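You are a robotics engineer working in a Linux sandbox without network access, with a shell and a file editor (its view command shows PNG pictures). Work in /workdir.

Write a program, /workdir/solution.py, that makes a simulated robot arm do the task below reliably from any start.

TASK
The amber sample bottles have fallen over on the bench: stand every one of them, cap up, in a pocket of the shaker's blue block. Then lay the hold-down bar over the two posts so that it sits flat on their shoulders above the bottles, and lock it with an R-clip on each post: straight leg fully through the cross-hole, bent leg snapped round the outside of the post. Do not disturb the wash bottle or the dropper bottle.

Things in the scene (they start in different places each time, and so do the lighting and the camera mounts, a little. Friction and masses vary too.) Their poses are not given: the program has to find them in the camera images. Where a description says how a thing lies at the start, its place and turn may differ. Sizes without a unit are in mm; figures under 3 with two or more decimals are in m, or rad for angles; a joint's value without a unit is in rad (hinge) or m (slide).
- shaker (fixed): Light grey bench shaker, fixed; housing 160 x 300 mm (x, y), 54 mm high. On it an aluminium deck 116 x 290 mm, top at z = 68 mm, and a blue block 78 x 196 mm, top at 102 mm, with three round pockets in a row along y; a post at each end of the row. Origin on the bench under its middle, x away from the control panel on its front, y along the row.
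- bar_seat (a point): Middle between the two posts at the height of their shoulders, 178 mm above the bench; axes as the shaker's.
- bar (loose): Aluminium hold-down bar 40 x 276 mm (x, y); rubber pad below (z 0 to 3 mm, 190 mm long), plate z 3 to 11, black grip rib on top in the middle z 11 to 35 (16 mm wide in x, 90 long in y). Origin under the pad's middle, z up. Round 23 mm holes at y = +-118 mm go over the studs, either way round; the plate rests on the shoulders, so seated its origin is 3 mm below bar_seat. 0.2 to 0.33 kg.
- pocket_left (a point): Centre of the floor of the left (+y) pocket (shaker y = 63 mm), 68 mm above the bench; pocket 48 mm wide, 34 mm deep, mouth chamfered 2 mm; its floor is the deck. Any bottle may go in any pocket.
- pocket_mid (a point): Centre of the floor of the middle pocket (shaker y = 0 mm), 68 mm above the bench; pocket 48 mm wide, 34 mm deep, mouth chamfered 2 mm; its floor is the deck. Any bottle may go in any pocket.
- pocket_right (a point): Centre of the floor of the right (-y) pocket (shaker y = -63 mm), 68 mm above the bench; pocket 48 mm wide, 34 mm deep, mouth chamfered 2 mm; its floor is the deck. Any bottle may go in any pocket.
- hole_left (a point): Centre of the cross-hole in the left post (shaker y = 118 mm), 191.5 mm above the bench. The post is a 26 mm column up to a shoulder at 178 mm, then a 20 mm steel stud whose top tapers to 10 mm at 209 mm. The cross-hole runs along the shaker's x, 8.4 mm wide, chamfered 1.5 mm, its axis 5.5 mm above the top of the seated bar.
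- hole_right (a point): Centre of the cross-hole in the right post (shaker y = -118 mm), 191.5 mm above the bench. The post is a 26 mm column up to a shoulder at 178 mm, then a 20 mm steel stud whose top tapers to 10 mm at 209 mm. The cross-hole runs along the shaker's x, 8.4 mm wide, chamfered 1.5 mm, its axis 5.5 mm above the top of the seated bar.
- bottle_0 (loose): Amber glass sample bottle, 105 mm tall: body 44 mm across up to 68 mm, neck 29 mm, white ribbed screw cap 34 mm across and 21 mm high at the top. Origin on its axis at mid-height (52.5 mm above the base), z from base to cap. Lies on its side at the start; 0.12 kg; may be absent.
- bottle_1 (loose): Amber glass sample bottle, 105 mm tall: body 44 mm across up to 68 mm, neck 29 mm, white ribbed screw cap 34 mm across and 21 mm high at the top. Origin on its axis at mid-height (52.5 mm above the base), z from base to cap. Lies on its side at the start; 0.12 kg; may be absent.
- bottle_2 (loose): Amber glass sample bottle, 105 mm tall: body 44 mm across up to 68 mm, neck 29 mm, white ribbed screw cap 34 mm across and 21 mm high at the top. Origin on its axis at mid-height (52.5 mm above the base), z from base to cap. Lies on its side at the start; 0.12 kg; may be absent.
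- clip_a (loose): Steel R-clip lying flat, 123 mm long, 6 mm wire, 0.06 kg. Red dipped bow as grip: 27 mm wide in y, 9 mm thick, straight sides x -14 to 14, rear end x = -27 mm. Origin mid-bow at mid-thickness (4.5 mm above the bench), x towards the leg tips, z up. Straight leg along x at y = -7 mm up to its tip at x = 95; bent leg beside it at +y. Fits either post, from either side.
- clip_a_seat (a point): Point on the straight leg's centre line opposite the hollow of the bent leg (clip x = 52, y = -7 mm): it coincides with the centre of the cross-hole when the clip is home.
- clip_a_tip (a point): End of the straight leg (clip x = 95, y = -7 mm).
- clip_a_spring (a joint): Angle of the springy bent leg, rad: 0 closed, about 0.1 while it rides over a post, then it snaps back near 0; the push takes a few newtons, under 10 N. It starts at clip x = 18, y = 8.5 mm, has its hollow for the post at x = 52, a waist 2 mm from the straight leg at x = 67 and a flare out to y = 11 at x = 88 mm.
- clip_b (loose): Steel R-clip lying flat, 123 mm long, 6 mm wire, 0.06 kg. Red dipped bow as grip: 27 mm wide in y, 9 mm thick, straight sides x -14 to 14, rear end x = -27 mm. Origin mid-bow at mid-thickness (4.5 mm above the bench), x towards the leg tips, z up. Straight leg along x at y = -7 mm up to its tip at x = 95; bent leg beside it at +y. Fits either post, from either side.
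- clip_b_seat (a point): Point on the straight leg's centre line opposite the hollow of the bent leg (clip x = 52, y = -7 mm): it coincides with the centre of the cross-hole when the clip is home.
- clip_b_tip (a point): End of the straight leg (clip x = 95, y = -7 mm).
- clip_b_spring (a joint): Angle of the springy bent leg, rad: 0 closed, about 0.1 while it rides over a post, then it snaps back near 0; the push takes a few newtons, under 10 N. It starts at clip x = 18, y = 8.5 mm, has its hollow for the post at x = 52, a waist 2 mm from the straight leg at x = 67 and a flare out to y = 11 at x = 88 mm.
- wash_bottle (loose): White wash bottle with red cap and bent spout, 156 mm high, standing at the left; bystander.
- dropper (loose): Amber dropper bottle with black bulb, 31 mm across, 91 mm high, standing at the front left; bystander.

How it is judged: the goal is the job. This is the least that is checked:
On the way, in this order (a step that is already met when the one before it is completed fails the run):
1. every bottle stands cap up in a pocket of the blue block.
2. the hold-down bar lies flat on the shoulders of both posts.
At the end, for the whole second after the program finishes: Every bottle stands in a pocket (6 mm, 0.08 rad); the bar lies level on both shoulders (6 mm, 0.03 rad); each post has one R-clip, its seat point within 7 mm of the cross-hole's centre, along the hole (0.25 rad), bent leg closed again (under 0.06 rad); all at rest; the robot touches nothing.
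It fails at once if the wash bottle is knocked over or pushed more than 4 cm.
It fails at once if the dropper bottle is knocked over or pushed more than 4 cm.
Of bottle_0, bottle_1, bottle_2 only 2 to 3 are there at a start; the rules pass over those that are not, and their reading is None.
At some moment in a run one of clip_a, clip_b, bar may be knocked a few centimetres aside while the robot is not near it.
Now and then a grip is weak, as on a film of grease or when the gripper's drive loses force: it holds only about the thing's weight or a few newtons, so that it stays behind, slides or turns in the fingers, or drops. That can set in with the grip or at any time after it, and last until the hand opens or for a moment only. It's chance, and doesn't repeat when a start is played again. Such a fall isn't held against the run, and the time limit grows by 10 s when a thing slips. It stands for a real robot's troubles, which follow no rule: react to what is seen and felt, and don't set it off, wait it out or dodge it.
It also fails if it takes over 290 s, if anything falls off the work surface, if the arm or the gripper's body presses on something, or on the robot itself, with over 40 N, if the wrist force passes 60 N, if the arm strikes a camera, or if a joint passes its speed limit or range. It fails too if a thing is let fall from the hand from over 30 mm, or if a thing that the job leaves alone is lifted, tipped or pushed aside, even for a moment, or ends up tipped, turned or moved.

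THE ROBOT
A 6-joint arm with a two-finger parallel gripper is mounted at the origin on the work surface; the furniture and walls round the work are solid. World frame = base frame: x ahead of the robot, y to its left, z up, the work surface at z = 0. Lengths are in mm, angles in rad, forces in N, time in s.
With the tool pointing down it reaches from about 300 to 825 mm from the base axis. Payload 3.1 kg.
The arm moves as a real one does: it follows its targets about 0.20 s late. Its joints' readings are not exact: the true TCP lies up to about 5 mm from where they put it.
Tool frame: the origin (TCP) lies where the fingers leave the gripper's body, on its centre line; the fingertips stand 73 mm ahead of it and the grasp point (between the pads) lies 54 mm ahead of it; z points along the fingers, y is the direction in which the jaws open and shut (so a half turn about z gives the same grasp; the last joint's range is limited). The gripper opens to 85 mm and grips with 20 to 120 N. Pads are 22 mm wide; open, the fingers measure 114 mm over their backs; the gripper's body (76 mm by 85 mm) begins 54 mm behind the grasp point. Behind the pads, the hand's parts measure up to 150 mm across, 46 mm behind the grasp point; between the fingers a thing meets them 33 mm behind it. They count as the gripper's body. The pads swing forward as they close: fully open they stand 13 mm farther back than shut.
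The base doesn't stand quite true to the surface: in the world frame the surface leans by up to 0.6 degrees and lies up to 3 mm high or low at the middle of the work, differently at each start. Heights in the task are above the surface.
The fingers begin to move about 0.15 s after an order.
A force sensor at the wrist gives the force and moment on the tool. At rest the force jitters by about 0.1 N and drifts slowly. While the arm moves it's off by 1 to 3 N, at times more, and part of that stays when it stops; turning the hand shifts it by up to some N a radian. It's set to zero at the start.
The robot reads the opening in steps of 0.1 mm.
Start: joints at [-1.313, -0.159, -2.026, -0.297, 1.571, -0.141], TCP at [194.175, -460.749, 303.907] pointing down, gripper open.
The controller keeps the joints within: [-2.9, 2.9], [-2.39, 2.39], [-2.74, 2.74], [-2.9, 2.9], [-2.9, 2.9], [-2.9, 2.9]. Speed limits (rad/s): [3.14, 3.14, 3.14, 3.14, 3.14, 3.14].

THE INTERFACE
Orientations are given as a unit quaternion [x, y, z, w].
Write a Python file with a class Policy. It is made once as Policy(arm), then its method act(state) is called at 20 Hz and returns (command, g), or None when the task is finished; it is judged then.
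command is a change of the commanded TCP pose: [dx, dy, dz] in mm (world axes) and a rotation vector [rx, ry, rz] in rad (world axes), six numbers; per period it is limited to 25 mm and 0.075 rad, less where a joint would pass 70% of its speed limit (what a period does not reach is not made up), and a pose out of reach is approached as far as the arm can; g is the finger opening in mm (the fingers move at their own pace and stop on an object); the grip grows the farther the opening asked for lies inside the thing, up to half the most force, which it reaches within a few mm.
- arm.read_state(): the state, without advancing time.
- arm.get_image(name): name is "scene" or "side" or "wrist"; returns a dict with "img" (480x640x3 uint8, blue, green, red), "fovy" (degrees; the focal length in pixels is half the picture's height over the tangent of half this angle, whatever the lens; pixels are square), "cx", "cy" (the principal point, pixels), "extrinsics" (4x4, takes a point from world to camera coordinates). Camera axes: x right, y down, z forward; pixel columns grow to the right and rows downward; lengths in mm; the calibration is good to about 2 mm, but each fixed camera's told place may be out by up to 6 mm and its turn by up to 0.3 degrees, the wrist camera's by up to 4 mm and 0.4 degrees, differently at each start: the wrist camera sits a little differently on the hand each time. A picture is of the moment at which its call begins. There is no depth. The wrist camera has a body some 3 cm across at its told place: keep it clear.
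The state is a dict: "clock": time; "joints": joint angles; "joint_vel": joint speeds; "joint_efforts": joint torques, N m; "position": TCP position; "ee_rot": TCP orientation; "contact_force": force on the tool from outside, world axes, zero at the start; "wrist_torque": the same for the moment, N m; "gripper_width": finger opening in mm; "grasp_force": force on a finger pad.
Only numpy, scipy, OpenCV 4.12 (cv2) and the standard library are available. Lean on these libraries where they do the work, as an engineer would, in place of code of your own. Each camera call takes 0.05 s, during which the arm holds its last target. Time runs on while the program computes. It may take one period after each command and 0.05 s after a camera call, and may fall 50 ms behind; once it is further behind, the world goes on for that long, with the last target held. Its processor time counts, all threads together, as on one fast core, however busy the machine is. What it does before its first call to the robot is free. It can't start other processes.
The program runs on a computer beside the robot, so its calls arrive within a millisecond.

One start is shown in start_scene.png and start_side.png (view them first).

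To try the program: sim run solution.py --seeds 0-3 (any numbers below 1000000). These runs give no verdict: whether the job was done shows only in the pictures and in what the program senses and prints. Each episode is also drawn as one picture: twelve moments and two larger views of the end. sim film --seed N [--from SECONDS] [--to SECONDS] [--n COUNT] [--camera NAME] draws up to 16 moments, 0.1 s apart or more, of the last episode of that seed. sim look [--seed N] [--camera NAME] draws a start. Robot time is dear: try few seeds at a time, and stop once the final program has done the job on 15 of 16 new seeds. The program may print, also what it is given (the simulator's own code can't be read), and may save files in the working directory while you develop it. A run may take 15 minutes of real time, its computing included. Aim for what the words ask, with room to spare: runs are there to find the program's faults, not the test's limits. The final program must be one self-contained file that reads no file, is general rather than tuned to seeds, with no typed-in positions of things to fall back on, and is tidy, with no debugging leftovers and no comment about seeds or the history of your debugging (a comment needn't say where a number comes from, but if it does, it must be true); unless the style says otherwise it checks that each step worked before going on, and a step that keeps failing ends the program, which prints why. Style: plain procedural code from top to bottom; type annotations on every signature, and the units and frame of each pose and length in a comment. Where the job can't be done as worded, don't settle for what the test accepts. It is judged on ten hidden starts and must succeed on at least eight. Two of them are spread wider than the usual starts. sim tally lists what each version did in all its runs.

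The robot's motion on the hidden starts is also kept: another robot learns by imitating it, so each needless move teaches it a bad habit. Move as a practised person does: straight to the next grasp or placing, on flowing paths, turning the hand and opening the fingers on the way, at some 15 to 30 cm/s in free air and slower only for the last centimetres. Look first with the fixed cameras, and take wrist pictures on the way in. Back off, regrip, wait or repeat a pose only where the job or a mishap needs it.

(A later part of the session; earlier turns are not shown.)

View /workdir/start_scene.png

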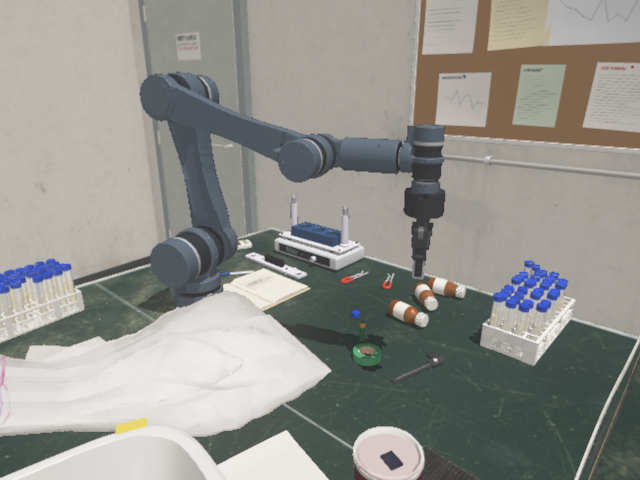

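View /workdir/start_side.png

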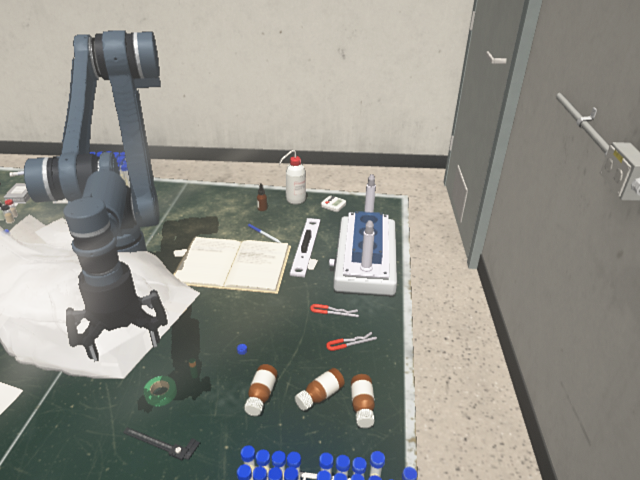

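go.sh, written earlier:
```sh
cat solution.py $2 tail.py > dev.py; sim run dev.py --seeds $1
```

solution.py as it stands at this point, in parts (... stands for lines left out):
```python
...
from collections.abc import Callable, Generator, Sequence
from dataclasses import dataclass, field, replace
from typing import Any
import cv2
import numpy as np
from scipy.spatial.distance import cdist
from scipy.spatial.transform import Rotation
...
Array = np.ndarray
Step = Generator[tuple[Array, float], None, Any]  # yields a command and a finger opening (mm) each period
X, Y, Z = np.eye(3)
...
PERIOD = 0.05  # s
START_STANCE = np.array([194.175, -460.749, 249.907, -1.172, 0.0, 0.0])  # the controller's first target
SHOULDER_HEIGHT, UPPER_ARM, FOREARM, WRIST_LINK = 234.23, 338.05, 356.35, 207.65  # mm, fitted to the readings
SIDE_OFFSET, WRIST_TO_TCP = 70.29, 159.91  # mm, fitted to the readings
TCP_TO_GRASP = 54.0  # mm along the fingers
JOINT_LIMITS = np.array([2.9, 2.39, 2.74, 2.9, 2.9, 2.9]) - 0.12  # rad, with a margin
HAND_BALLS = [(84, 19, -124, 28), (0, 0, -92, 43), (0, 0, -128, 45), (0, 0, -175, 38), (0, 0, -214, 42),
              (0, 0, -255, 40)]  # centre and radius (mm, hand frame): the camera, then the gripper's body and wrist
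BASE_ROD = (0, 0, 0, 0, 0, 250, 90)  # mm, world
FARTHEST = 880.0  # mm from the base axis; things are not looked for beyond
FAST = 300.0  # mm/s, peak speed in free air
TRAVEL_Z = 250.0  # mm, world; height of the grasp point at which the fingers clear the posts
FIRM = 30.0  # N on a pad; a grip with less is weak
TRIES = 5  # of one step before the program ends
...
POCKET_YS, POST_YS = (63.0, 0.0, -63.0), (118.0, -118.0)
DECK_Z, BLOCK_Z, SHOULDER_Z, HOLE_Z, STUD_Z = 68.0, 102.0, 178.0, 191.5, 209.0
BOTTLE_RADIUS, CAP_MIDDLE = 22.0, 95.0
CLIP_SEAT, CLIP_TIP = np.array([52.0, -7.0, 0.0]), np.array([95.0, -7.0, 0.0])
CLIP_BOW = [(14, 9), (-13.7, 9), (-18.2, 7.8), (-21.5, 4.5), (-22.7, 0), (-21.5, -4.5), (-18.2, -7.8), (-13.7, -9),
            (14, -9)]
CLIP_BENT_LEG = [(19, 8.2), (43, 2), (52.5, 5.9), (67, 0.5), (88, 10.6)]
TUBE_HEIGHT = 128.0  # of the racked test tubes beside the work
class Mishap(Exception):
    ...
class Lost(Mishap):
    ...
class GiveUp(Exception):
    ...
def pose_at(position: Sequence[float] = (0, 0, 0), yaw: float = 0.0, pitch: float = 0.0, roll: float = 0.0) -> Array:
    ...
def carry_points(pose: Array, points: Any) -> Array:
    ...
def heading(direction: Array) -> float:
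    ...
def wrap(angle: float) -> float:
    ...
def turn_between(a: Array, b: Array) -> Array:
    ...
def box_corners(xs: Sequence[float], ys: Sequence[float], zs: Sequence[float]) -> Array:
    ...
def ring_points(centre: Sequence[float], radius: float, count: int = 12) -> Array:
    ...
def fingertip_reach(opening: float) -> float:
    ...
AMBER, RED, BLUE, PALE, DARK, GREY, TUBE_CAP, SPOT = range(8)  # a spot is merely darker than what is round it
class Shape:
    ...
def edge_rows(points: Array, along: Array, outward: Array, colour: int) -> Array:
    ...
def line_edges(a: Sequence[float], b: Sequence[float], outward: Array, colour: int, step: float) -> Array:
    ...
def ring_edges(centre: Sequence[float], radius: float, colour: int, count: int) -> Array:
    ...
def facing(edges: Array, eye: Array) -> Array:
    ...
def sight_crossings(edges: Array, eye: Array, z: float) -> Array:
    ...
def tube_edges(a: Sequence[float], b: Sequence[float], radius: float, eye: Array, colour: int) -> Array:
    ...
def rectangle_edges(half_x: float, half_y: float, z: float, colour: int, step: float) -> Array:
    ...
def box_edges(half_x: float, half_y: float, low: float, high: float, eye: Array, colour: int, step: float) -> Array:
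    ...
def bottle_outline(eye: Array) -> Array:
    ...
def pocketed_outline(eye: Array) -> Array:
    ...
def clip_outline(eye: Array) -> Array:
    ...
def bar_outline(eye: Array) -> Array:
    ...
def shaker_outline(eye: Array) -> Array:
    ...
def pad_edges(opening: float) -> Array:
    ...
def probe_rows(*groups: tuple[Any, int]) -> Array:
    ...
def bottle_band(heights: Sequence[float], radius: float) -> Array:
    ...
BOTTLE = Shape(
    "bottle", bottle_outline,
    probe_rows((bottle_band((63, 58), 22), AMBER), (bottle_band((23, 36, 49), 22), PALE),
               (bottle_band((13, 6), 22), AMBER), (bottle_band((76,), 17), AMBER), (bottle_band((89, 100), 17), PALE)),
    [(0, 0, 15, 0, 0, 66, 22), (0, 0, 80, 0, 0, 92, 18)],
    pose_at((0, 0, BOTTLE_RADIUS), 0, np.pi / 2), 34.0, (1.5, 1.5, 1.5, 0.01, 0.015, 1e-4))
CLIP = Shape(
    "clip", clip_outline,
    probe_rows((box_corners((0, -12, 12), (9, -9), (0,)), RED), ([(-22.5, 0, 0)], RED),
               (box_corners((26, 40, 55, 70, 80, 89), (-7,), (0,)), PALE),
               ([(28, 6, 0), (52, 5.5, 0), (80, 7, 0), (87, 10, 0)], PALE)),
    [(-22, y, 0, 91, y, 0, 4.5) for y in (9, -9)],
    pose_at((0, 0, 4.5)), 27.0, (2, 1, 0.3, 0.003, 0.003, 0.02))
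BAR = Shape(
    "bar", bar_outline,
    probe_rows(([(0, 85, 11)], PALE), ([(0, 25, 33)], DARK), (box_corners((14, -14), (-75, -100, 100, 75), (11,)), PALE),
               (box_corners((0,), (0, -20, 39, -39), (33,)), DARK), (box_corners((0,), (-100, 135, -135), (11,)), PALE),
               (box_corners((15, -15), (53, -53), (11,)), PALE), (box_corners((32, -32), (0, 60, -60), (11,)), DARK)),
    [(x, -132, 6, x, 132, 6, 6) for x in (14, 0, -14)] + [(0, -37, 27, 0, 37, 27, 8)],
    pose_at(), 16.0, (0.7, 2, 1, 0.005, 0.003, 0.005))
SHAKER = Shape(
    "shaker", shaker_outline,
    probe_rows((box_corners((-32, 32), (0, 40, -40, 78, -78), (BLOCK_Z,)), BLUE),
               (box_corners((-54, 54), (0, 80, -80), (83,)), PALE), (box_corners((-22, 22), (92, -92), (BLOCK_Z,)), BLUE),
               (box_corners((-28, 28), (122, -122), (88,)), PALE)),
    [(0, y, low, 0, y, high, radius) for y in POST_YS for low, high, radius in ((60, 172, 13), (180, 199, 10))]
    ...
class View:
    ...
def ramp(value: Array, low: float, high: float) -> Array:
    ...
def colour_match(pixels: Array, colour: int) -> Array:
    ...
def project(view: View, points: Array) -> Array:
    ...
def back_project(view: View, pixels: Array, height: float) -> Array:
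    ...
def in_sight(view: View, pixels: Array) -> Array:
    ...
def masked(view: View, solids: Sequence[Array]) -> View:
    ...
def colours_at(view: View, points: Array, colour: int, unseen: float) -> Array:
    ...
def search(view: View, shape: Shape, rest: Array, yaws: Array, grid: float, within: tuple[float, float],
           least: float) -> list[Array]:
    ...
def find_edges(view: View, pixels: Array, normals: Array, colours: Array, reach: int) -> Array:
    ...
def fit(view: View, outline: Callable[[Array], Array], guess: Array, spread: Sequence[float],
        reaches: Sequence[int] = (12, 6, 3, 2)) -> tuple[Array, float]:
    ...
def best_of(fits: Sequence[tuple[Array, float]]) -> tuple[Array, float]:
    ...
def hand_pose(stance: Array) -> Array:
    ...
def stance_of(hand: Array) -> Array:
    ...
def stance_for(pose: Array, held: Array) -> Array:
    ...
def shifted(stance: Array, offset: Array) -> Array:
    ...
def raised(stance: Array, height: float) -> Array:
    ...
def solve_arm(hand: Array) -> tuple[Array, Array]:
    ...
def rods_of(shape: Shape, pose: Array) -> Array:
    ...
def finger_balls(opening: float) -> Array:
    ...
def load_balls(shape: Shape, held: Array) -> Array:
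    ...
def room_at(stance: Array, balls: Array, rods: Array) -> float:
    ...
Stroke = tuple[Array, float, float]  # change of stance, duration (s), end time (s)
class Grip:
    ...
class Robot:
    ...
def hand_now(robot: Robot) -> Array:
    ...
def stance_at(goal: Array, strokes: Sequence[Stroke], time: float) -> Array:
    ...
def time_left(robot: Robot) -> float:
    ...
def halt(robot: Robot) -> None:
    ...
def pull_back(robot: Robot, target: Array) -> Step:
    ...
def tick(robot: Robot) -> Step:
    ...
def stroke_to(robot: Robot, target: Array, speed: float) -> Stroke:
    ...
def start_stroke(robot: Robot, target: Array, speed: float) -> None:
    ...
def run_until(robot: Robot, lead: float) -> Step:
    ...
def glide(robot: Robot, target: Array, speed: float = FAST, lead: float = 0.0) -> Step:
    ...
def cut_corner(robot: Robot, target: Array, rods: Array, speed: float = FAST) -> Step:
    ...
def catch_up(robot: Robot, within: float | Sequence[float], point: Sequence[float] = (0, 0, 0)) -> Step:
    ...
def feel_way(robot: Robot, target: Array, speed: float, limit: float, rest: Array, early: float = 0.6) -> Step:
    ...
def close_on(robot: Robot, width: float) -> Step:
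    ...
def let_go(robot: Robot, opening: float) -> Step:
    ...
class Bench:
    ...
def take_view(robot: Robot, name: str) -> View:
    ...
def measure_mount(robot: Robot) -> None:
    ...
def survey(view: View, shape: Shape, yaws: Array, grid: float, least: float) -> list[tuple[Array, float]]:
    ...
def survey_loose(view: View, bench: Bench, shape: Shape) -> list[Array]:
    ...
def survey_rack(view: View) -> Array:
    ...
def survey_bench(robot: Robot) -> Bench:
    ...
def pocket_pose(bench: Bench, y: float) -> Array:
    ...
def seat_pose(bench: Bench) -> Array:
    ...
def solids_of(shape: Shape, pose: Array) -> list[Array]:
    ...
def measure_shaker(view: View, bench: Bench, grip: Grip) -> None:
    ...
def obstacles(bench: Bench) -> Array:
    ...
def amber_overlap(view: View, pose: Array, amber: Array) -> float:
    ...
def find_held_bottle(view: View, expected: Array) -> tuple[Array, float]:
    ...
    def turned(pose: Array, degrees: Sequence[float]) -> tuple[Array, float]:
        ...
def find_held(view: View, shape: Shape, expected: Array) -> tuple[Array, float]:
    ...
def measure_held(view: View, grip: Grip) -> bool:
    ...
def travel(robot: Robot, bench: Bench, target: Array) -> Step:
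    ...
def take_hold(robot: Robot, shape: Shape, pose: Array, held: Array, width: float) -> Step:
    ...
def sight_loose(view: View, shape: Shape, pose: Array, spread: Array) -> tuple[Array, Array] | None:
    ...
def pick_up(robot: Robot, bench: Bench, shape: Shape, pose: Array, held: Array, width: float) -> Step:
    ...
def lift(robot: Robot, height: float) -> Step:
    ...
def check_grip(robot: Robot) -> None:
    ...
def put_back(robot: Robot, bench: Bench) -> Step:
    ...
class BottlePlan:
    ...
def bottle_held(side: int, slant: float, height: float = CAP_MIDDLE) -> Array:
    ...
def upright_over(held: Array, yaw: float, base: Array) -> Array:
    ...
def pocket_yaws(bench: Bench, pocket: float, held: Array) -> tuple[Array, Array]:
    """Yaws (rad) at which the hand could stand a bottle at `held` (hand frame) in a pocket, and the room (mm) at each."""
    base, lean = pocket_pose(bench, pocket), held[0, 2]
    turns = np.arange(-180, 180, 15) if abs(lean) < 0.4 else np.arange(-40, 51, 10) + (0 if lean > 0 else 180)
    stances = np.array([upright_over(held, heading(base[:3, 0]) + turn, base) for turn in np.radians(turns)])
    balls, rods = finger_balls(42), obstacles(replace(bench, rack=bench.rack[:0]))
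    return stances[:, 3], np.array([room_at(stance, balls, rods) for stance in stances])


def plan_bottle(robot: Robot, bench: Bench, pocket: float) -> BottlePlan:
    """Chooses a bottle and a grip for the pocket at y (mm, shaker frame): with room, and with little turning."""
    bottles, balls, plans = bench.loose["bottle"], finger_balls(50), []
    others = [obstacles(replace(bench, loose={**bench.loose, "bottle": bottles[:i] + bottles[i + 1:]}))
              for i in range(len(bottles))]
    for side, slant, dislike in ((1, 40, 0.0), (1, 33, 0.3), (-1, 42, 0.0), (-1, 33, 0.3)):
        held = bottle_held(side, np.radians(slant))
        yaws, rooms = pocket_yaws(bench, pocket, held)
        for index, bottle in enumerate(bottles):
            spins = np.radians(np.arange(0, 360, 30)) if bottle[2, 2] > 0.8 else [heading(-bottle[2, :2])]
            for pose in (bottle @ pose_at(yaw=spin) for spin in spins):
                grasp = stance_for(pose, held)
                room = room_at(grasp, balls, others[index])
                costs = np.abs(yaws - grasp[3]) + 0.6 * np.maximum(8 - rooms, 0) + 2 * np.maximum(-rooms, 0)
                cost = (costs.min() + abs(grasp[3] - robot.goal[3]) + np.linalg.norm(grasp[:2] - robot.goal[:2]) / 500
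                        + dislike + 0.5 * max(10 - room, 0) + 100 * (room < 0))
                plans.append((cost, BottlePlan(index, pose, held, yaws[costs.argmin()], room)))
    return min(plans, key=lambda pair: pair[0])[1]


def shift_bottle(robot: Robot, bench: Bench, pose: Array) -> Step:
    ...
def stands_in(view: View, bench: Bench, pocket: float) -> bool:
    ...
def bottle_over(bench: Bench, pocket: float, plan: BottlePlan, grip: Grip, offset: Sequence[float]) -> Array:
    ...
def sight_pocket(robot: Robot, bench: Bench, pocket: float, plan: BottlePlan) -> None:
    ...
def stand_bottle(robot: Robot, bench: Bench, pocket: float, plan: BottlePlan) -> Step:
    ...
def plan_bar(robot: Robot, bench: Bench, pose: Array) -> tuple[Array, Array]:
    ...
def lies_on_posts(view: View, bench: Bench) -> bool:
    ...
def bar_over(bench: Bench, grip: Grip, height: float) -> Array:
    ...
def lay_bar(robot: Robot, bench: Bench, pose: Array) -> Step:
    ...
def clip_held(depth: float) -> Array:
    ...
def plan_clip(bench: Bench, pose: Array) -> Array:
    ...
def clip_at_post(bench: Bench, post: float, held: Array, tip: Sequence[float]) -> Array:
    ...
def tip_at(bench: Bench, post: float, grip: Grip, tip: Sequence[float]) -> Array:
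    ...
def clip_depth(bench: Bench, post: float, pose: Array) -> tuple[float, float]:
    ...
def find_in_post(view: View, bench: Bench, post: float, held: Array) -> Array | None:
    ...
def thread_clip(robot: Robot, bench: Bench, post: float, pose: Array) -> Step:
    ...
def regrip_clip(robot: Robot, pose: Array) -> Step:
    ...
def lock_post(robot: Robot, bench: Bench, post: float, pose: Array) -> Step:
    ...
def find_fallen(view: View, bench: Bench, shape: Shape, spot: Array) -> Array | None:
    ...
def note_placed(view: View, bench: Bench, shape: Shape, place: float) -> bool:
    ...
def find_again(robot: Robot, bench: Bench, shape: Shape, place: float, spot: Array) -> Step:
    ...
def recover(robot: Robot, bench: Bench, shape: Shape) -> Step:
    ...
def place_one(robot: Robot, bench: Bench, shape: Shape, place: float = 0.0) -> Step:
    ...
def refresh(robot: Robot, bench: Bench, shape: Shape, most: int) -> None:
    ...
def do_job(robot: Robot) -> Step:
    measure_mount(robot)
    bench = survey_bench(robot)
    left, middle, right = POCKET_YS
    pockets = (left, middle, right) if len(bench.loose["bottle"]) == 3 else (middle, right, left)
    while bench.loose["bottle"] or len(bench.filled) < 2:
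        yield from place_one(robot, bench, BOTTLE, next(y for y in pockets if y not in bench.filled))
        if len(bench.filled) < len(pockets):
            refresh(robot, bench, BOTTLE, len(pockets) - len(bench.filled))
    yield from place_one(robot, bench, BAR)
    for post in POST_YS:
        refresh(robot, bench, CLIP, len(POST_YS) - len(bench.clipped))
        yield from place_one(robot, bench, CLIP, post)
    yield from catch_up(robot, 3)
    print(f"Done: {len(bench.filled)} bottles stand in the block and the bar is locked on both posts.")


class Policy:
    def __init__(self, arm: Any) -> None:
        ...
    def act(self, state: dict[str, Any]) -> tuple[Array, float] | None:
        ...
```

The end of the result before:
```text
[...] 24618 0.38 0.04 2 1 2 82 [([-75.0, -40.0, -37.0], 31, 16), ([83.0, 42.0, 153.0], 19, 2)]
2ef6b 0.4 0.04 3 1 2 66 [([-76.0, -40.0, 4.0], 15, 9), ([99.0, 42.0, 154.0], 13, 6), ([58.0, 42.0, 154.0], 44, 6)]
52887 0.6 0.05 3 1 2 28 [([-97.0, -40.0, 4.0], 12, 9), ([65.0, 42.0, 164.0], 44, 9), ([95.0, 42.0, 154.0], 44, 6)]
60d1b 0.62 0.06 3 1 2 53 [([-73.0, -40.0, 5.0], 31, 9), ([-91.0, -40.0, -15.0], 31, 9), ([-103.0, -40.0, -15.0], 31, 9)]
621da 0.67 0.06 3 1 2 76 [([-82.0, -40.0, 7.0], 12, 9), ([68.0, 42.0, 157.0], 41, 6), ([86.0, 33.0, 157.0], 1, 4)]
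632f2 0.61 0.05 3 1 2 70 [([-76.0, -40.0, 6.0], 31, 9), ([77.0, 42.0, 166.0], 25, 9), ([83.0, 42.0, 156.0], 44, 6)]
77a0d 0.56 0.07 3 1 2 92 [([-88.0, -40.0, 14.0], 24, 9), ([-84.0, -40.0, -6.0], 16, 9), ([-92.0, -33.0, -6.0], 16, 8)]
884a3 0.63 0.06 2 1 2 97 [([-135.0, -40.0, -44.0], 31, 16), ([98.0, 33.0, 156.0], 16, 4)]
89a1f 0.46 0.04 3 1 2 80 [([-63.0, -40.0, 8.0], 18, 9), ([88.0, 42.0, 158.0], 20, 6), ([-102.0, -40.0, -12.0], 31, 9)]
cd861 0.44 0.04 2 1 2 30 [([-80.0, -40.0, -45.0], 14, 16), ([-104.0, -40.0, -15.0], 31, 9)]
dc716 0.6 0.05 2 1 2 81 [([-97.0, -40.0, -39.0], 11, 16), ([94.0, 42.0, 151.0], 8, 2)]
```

```bash
cd /workdir; python3 - <<'E'
s=open('solution.py').read()
s=s.replace("((1, 40, 0.0), (1, 33, 0.3), (-1, 42, 0.0), (-1, 33, 0.3))","((1, 40, 0.0), (1, 33, 0.3), (-1, 42, 2.5), (-1, 33, 2.8))")
s=s.replace("    turns = np.arange(-180, 180, 15) if abs(lean) < 0.4 else np.arange(-40, 51, 10) + (0 if lean > 0 else 180)\n",
"""    if abs(lean) < 0.4:
        turns = np.arange(-180, 180, 15)
    else:
        turns = np.arange(-30, 31, 10) if lean > 0 else np.r_[np.arange(140, 171, 5), 215, 230]
""")
s=s.replace("else (middle, right, left)","else (right, middle, left)")
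open('solution.py','w').write(s)
E
bash go.sh 2-7 | grep -v -e printed -e drawn
```

```text
seed 2: ran (58.88 s, 0.33 s of it while the program computed)
  peaks (forces smoothed over 0.04 s; joint_speed as a share of its limit): {'wrist_N': 10.68, 'joint_speed': 0.61}
    ID f8180
    At 28.9 s the bar is not where it was seen.
    At 39.4 s the clip stayed behind.
    At 49.3 s the clip is not where it was seen.
    At 51.0 s the clip is not where it was seen.
    At 52.8 s the clip is not where it was seen.
    At 54.5 s the clip is not where it was seen.
    At 56.3 s the clip is not where it was seen.
    Stopped: 5 tries to place a clip have failed.
seed 3: ran (60.41 s, 0.31 s of it while the program computed)
  peaks (forces smoothed over 0.04 s; joint_speed as a share of its limit): {'wrist_N': 16.84, 'joint_speed': 0.62}
    ID 3d173
    At 3.7 s the bottle has slipped in the fingers.
    At 35.4 s the clip's tip missed the hole.
    At 36.0 s the clip has slipped in the fingers.
    At 50.6 s the clip is not where it was seen.
    At 52.6 s the clip is not where it was seen.
    At 54.3 s the clip is not where it was seen.
    At 56.1 s the clip is not where it was seen.
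    At 57.8 s the clip is not where it was seen.
    Stopped: 5 tries to place a clip have failed.
seed 4: ran (63.8 s, 0.2 s of it while the program computed)
  peaks (forces smoothed over 0.04 s; joint_speed as a share of its limit): {'wrist_N': 10.5, 'joint_speed': 0.61}
    ID 3801b
    At 40.9 s the grip on the clip is weak.
    At 52.5 s the clip is not where it was seen.
    At 56.0 s the clip is not where it was seen.
    At 57.8 s the clip is not where it was seen.
    At 59.5 s the clip is not where it was seen.
    At 61.2 s the clip is not where it was seen.
    Stopped: 5 tries to place a clip have failed.
seed 5: ran (64.98 s, 0.28 s of it while the program computed)
  peaks (forces smoothed over 0.04 s; joint_speed as a share of its limit): {'wrist_N': 11.91, 'joint_speed': 0.62}
    ID 36ac0
    At 43.3 s the clip has slipped in the fingers.
    Done: 3 bottles stand in the block and the bar is locked on both posts.
seed 6: ran (70.62 s, 0.17 s of it while the program computed)
  peaks (forces smoothed over 0.04 s; joint_speed as a share of its limit): {'wrist_N': 17.93, 'joint_speed': 0.6}
    ID ca5e9
    At 22.2 s the grip on the bottle is weak.
    At 22.3 s the bottle slipped out of the fingers.
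    At 28.3 s the grip on the bottle is weak.
    At 28.5 s the bottle slipped out of the fingers.
    Done: 3 bottles stand in the block and the bar is locked on both posts.
seed 7: ran (48.2 s, 0.2 s of it while the program computed)
  peaks (forces smoothed over 0.04 s; joint_speed as a share of its limit): {'wrist_N': 10.78, 'joint_speed': 0.61}
    ID 62973
    At 18.8 s the bottle does not stand in its pocket.
    Done: 2 bottles stand in the block and the bar is locked on both posts.
6 run
```

```bash
cd /workdir; python3 rep.py f8180 fi 26 30.5 | cut -c1-150; cp a.png b.png; python3 rep.py f8180 fi 47 52.9 | cut -c1-150 | grep -v find_fall
```

View /workdir/a.png

View /workdir/b.png

```text
26.93 v21 pocket stands_in/stand_bottle/place_o q=0.71 [590.   57.8  64.8  -5.9  -0.1   0.4] d [ 0.3  0.1  0.6 -0.   0.   0.2]
28.58 v22 bar_ou sight_loose/pick_up/lay_bar q=0.48 [430.3 118.5  -1.1 177.8  -0.1  -0. ] d [ 1.   1.5 -1.1  0.9 -0.1 -0. ]
28.58 v22 bar_ou sight_loose/pick_up/lay_bar q=0.10 [491.4 172.8   1.2 142.6  -0.   -0. ] d [ 2.4  4.4  1.2  0.2 -0.  -0. ]
28.58 v22 bar_ou sight_loose/pick_up/lay_bar q=0.10 [391.8 223.3  -0.1 161.2   0.    0. ] d [ 1.7 -0.9 -0.1 -1.1  0.   0. ]
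28.93 v23 bar_ou sight_loose/pick_up/lay_bar q=0.09 [492.8 157.2  -1.  136.3  -0.    0. ] d [ 0.9 -0.1 -1.  -0.1 -0.   0. ]
28.93 v23 bar_ou sight_loose/pick_up/lay_bar q=0.09 [404.5 228.6   2.2 154.3   0.    0. ] d [ 2.8 -3.4  2.2  1.   0.   0. ]
30.38 v25 bar_ou sight_loose/pick_up/lay_bar q=0.90 [432.6 165.7  -1.5 177.9   0.2  -0.2] d [ 2.8 -3.3 -1.5 -0.6  0.2 -0.2]
47.18 v38 clip_o find_in_post/lock_post/place_o q=0.76 [556.2 247.4 182.3  -3.9  -6.9   1.4] d [-0.1 -0.6  0.   2.  -0.5  1.5]
```

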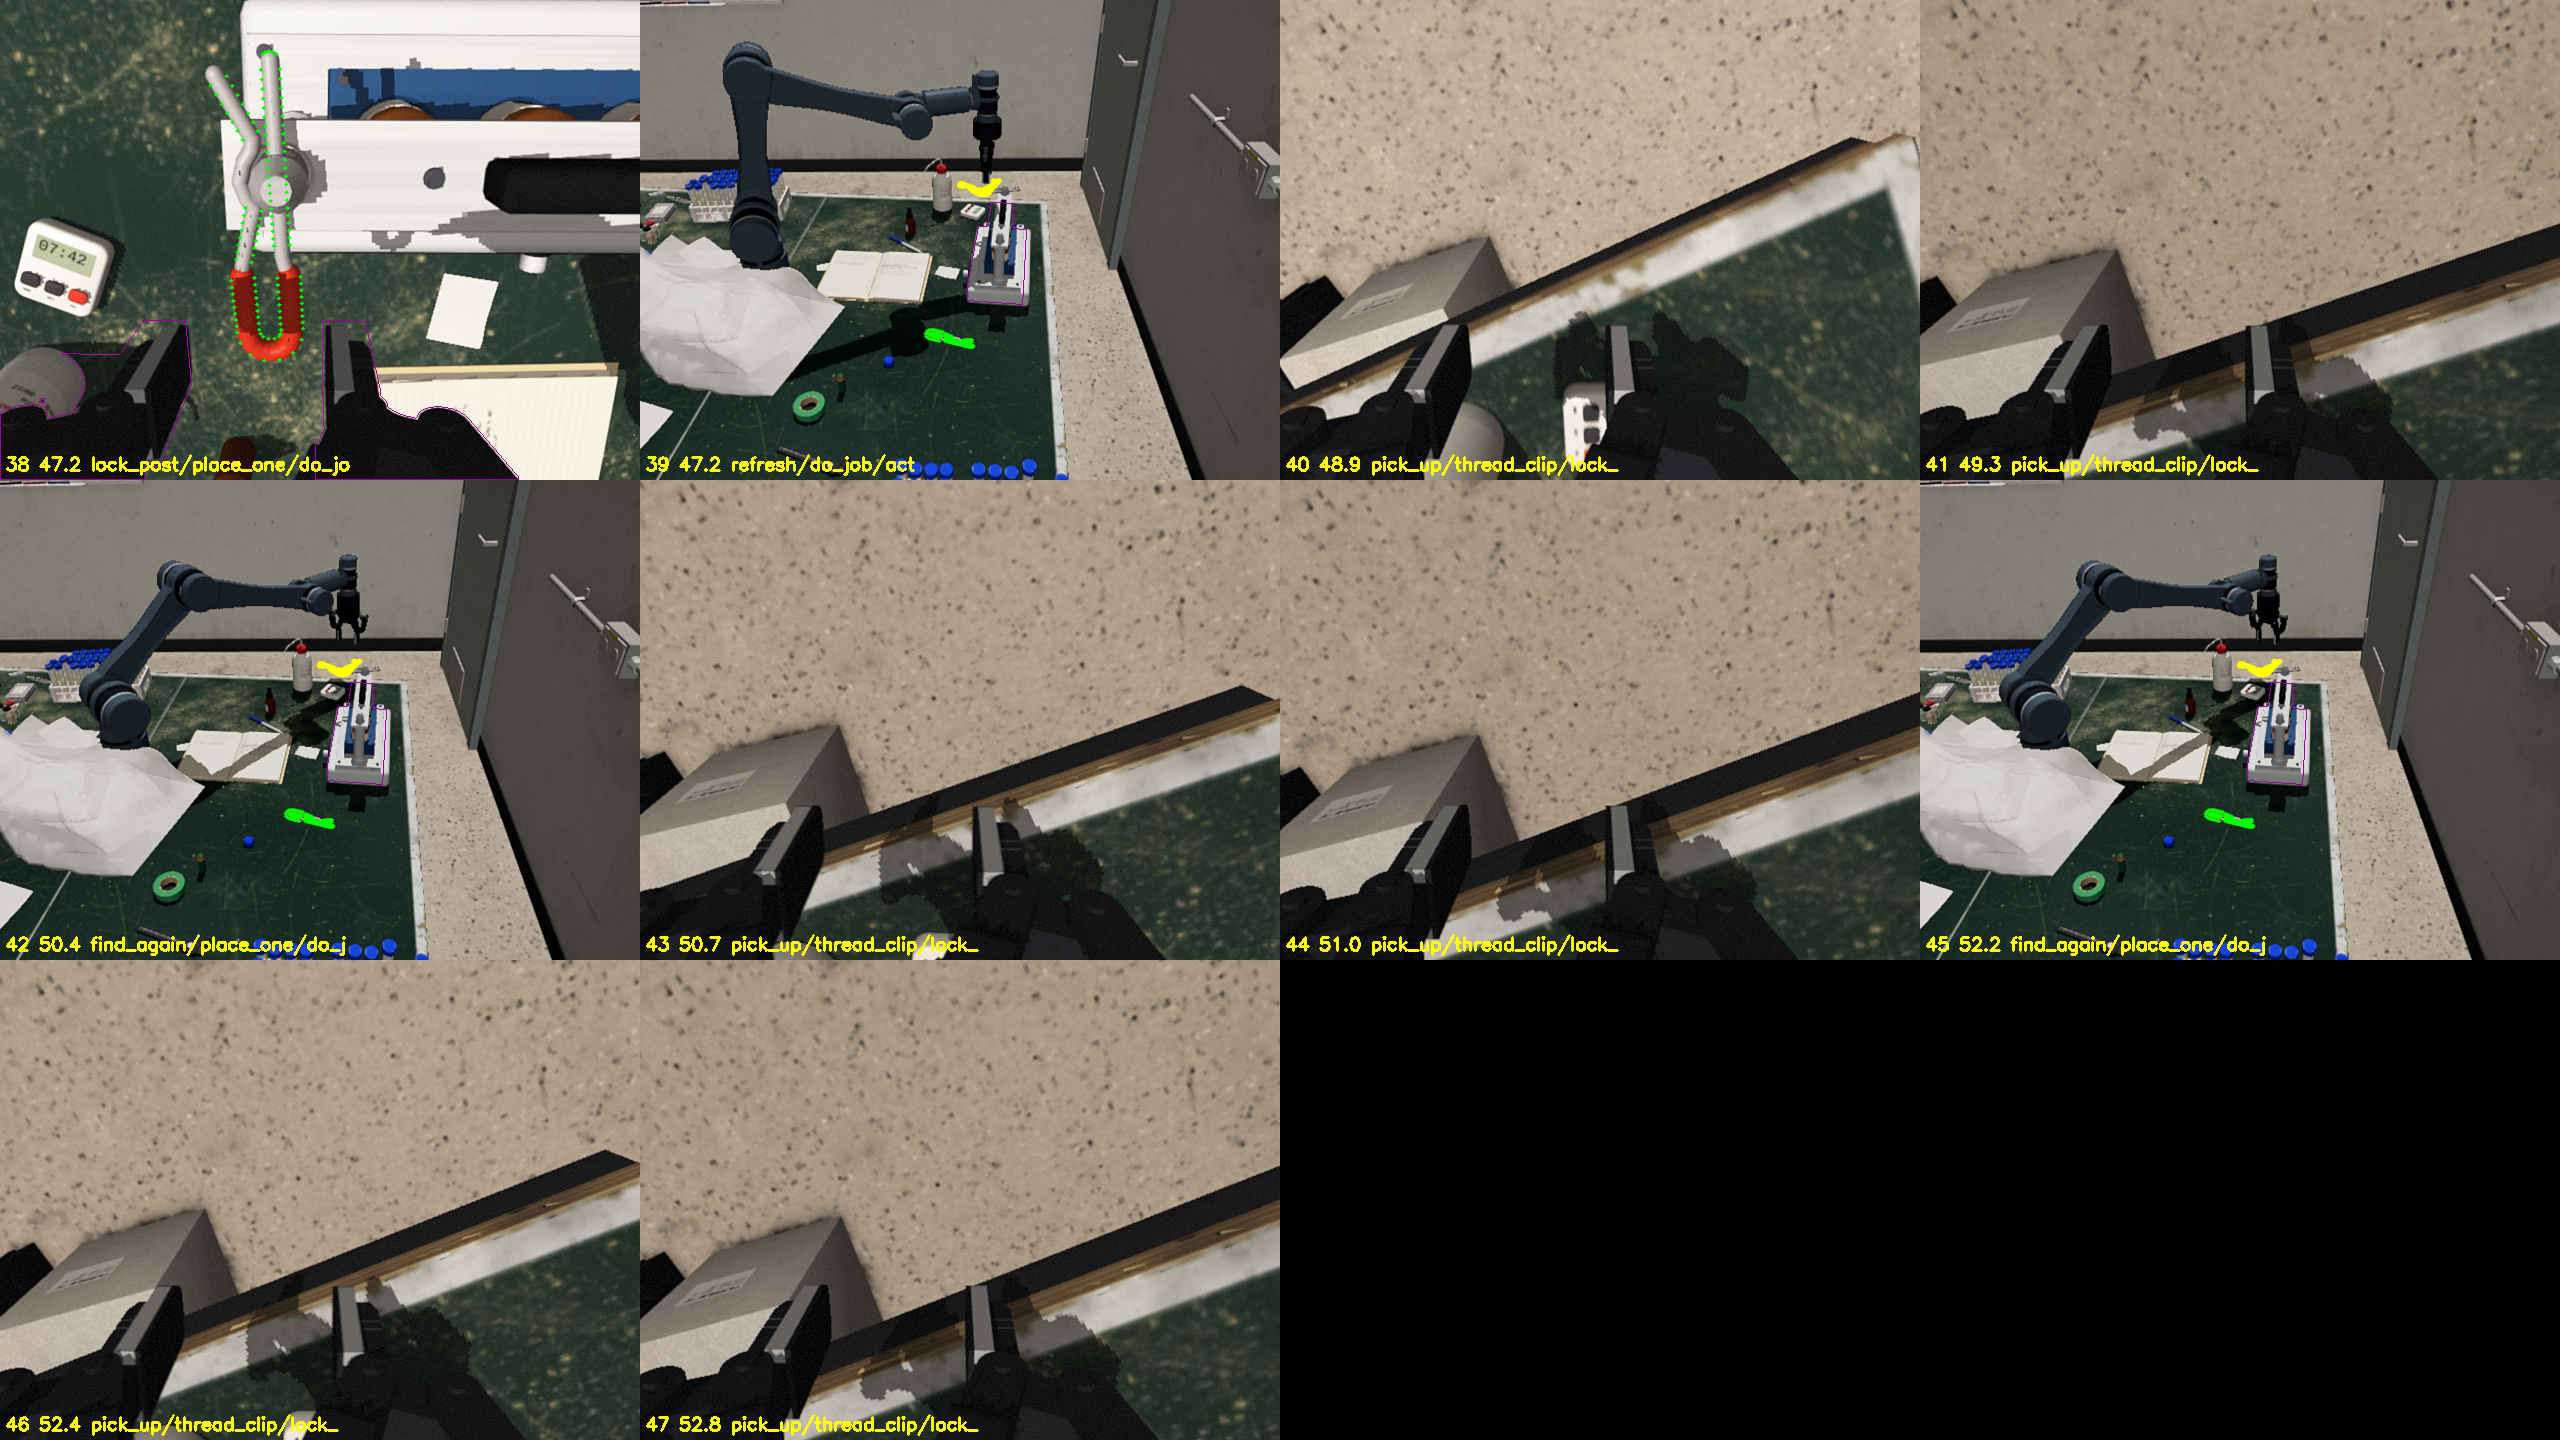

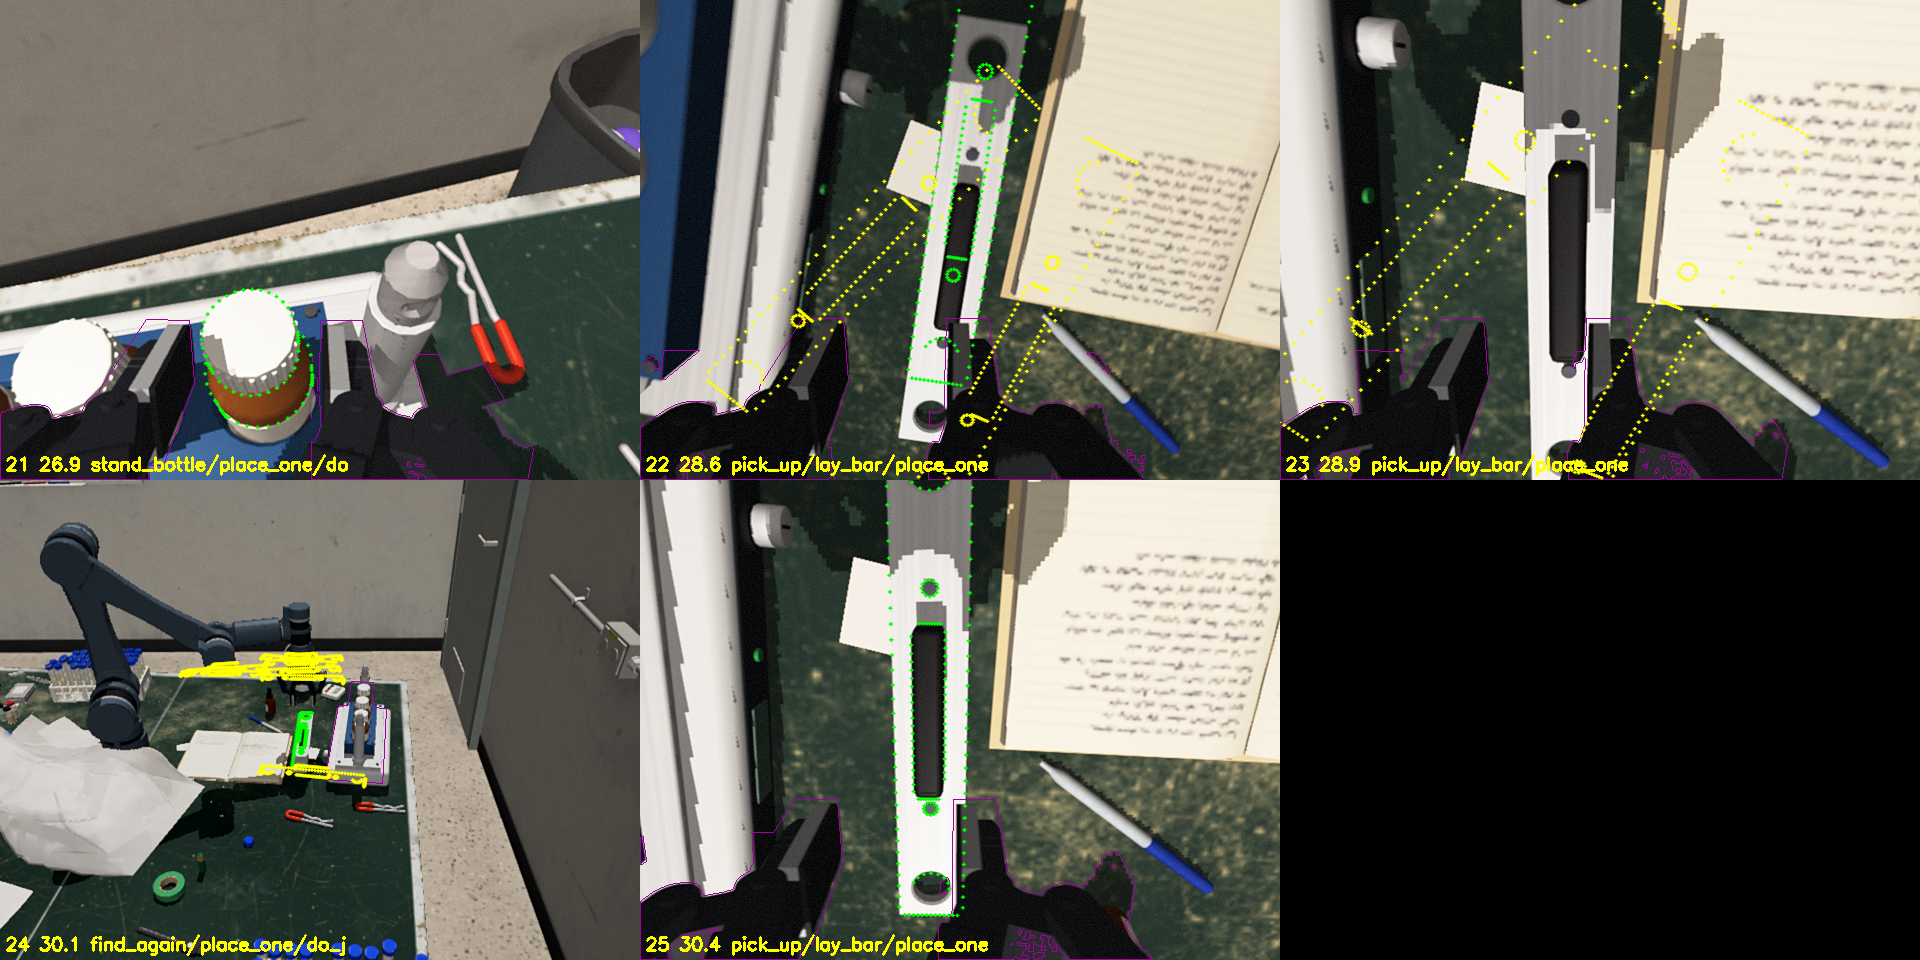

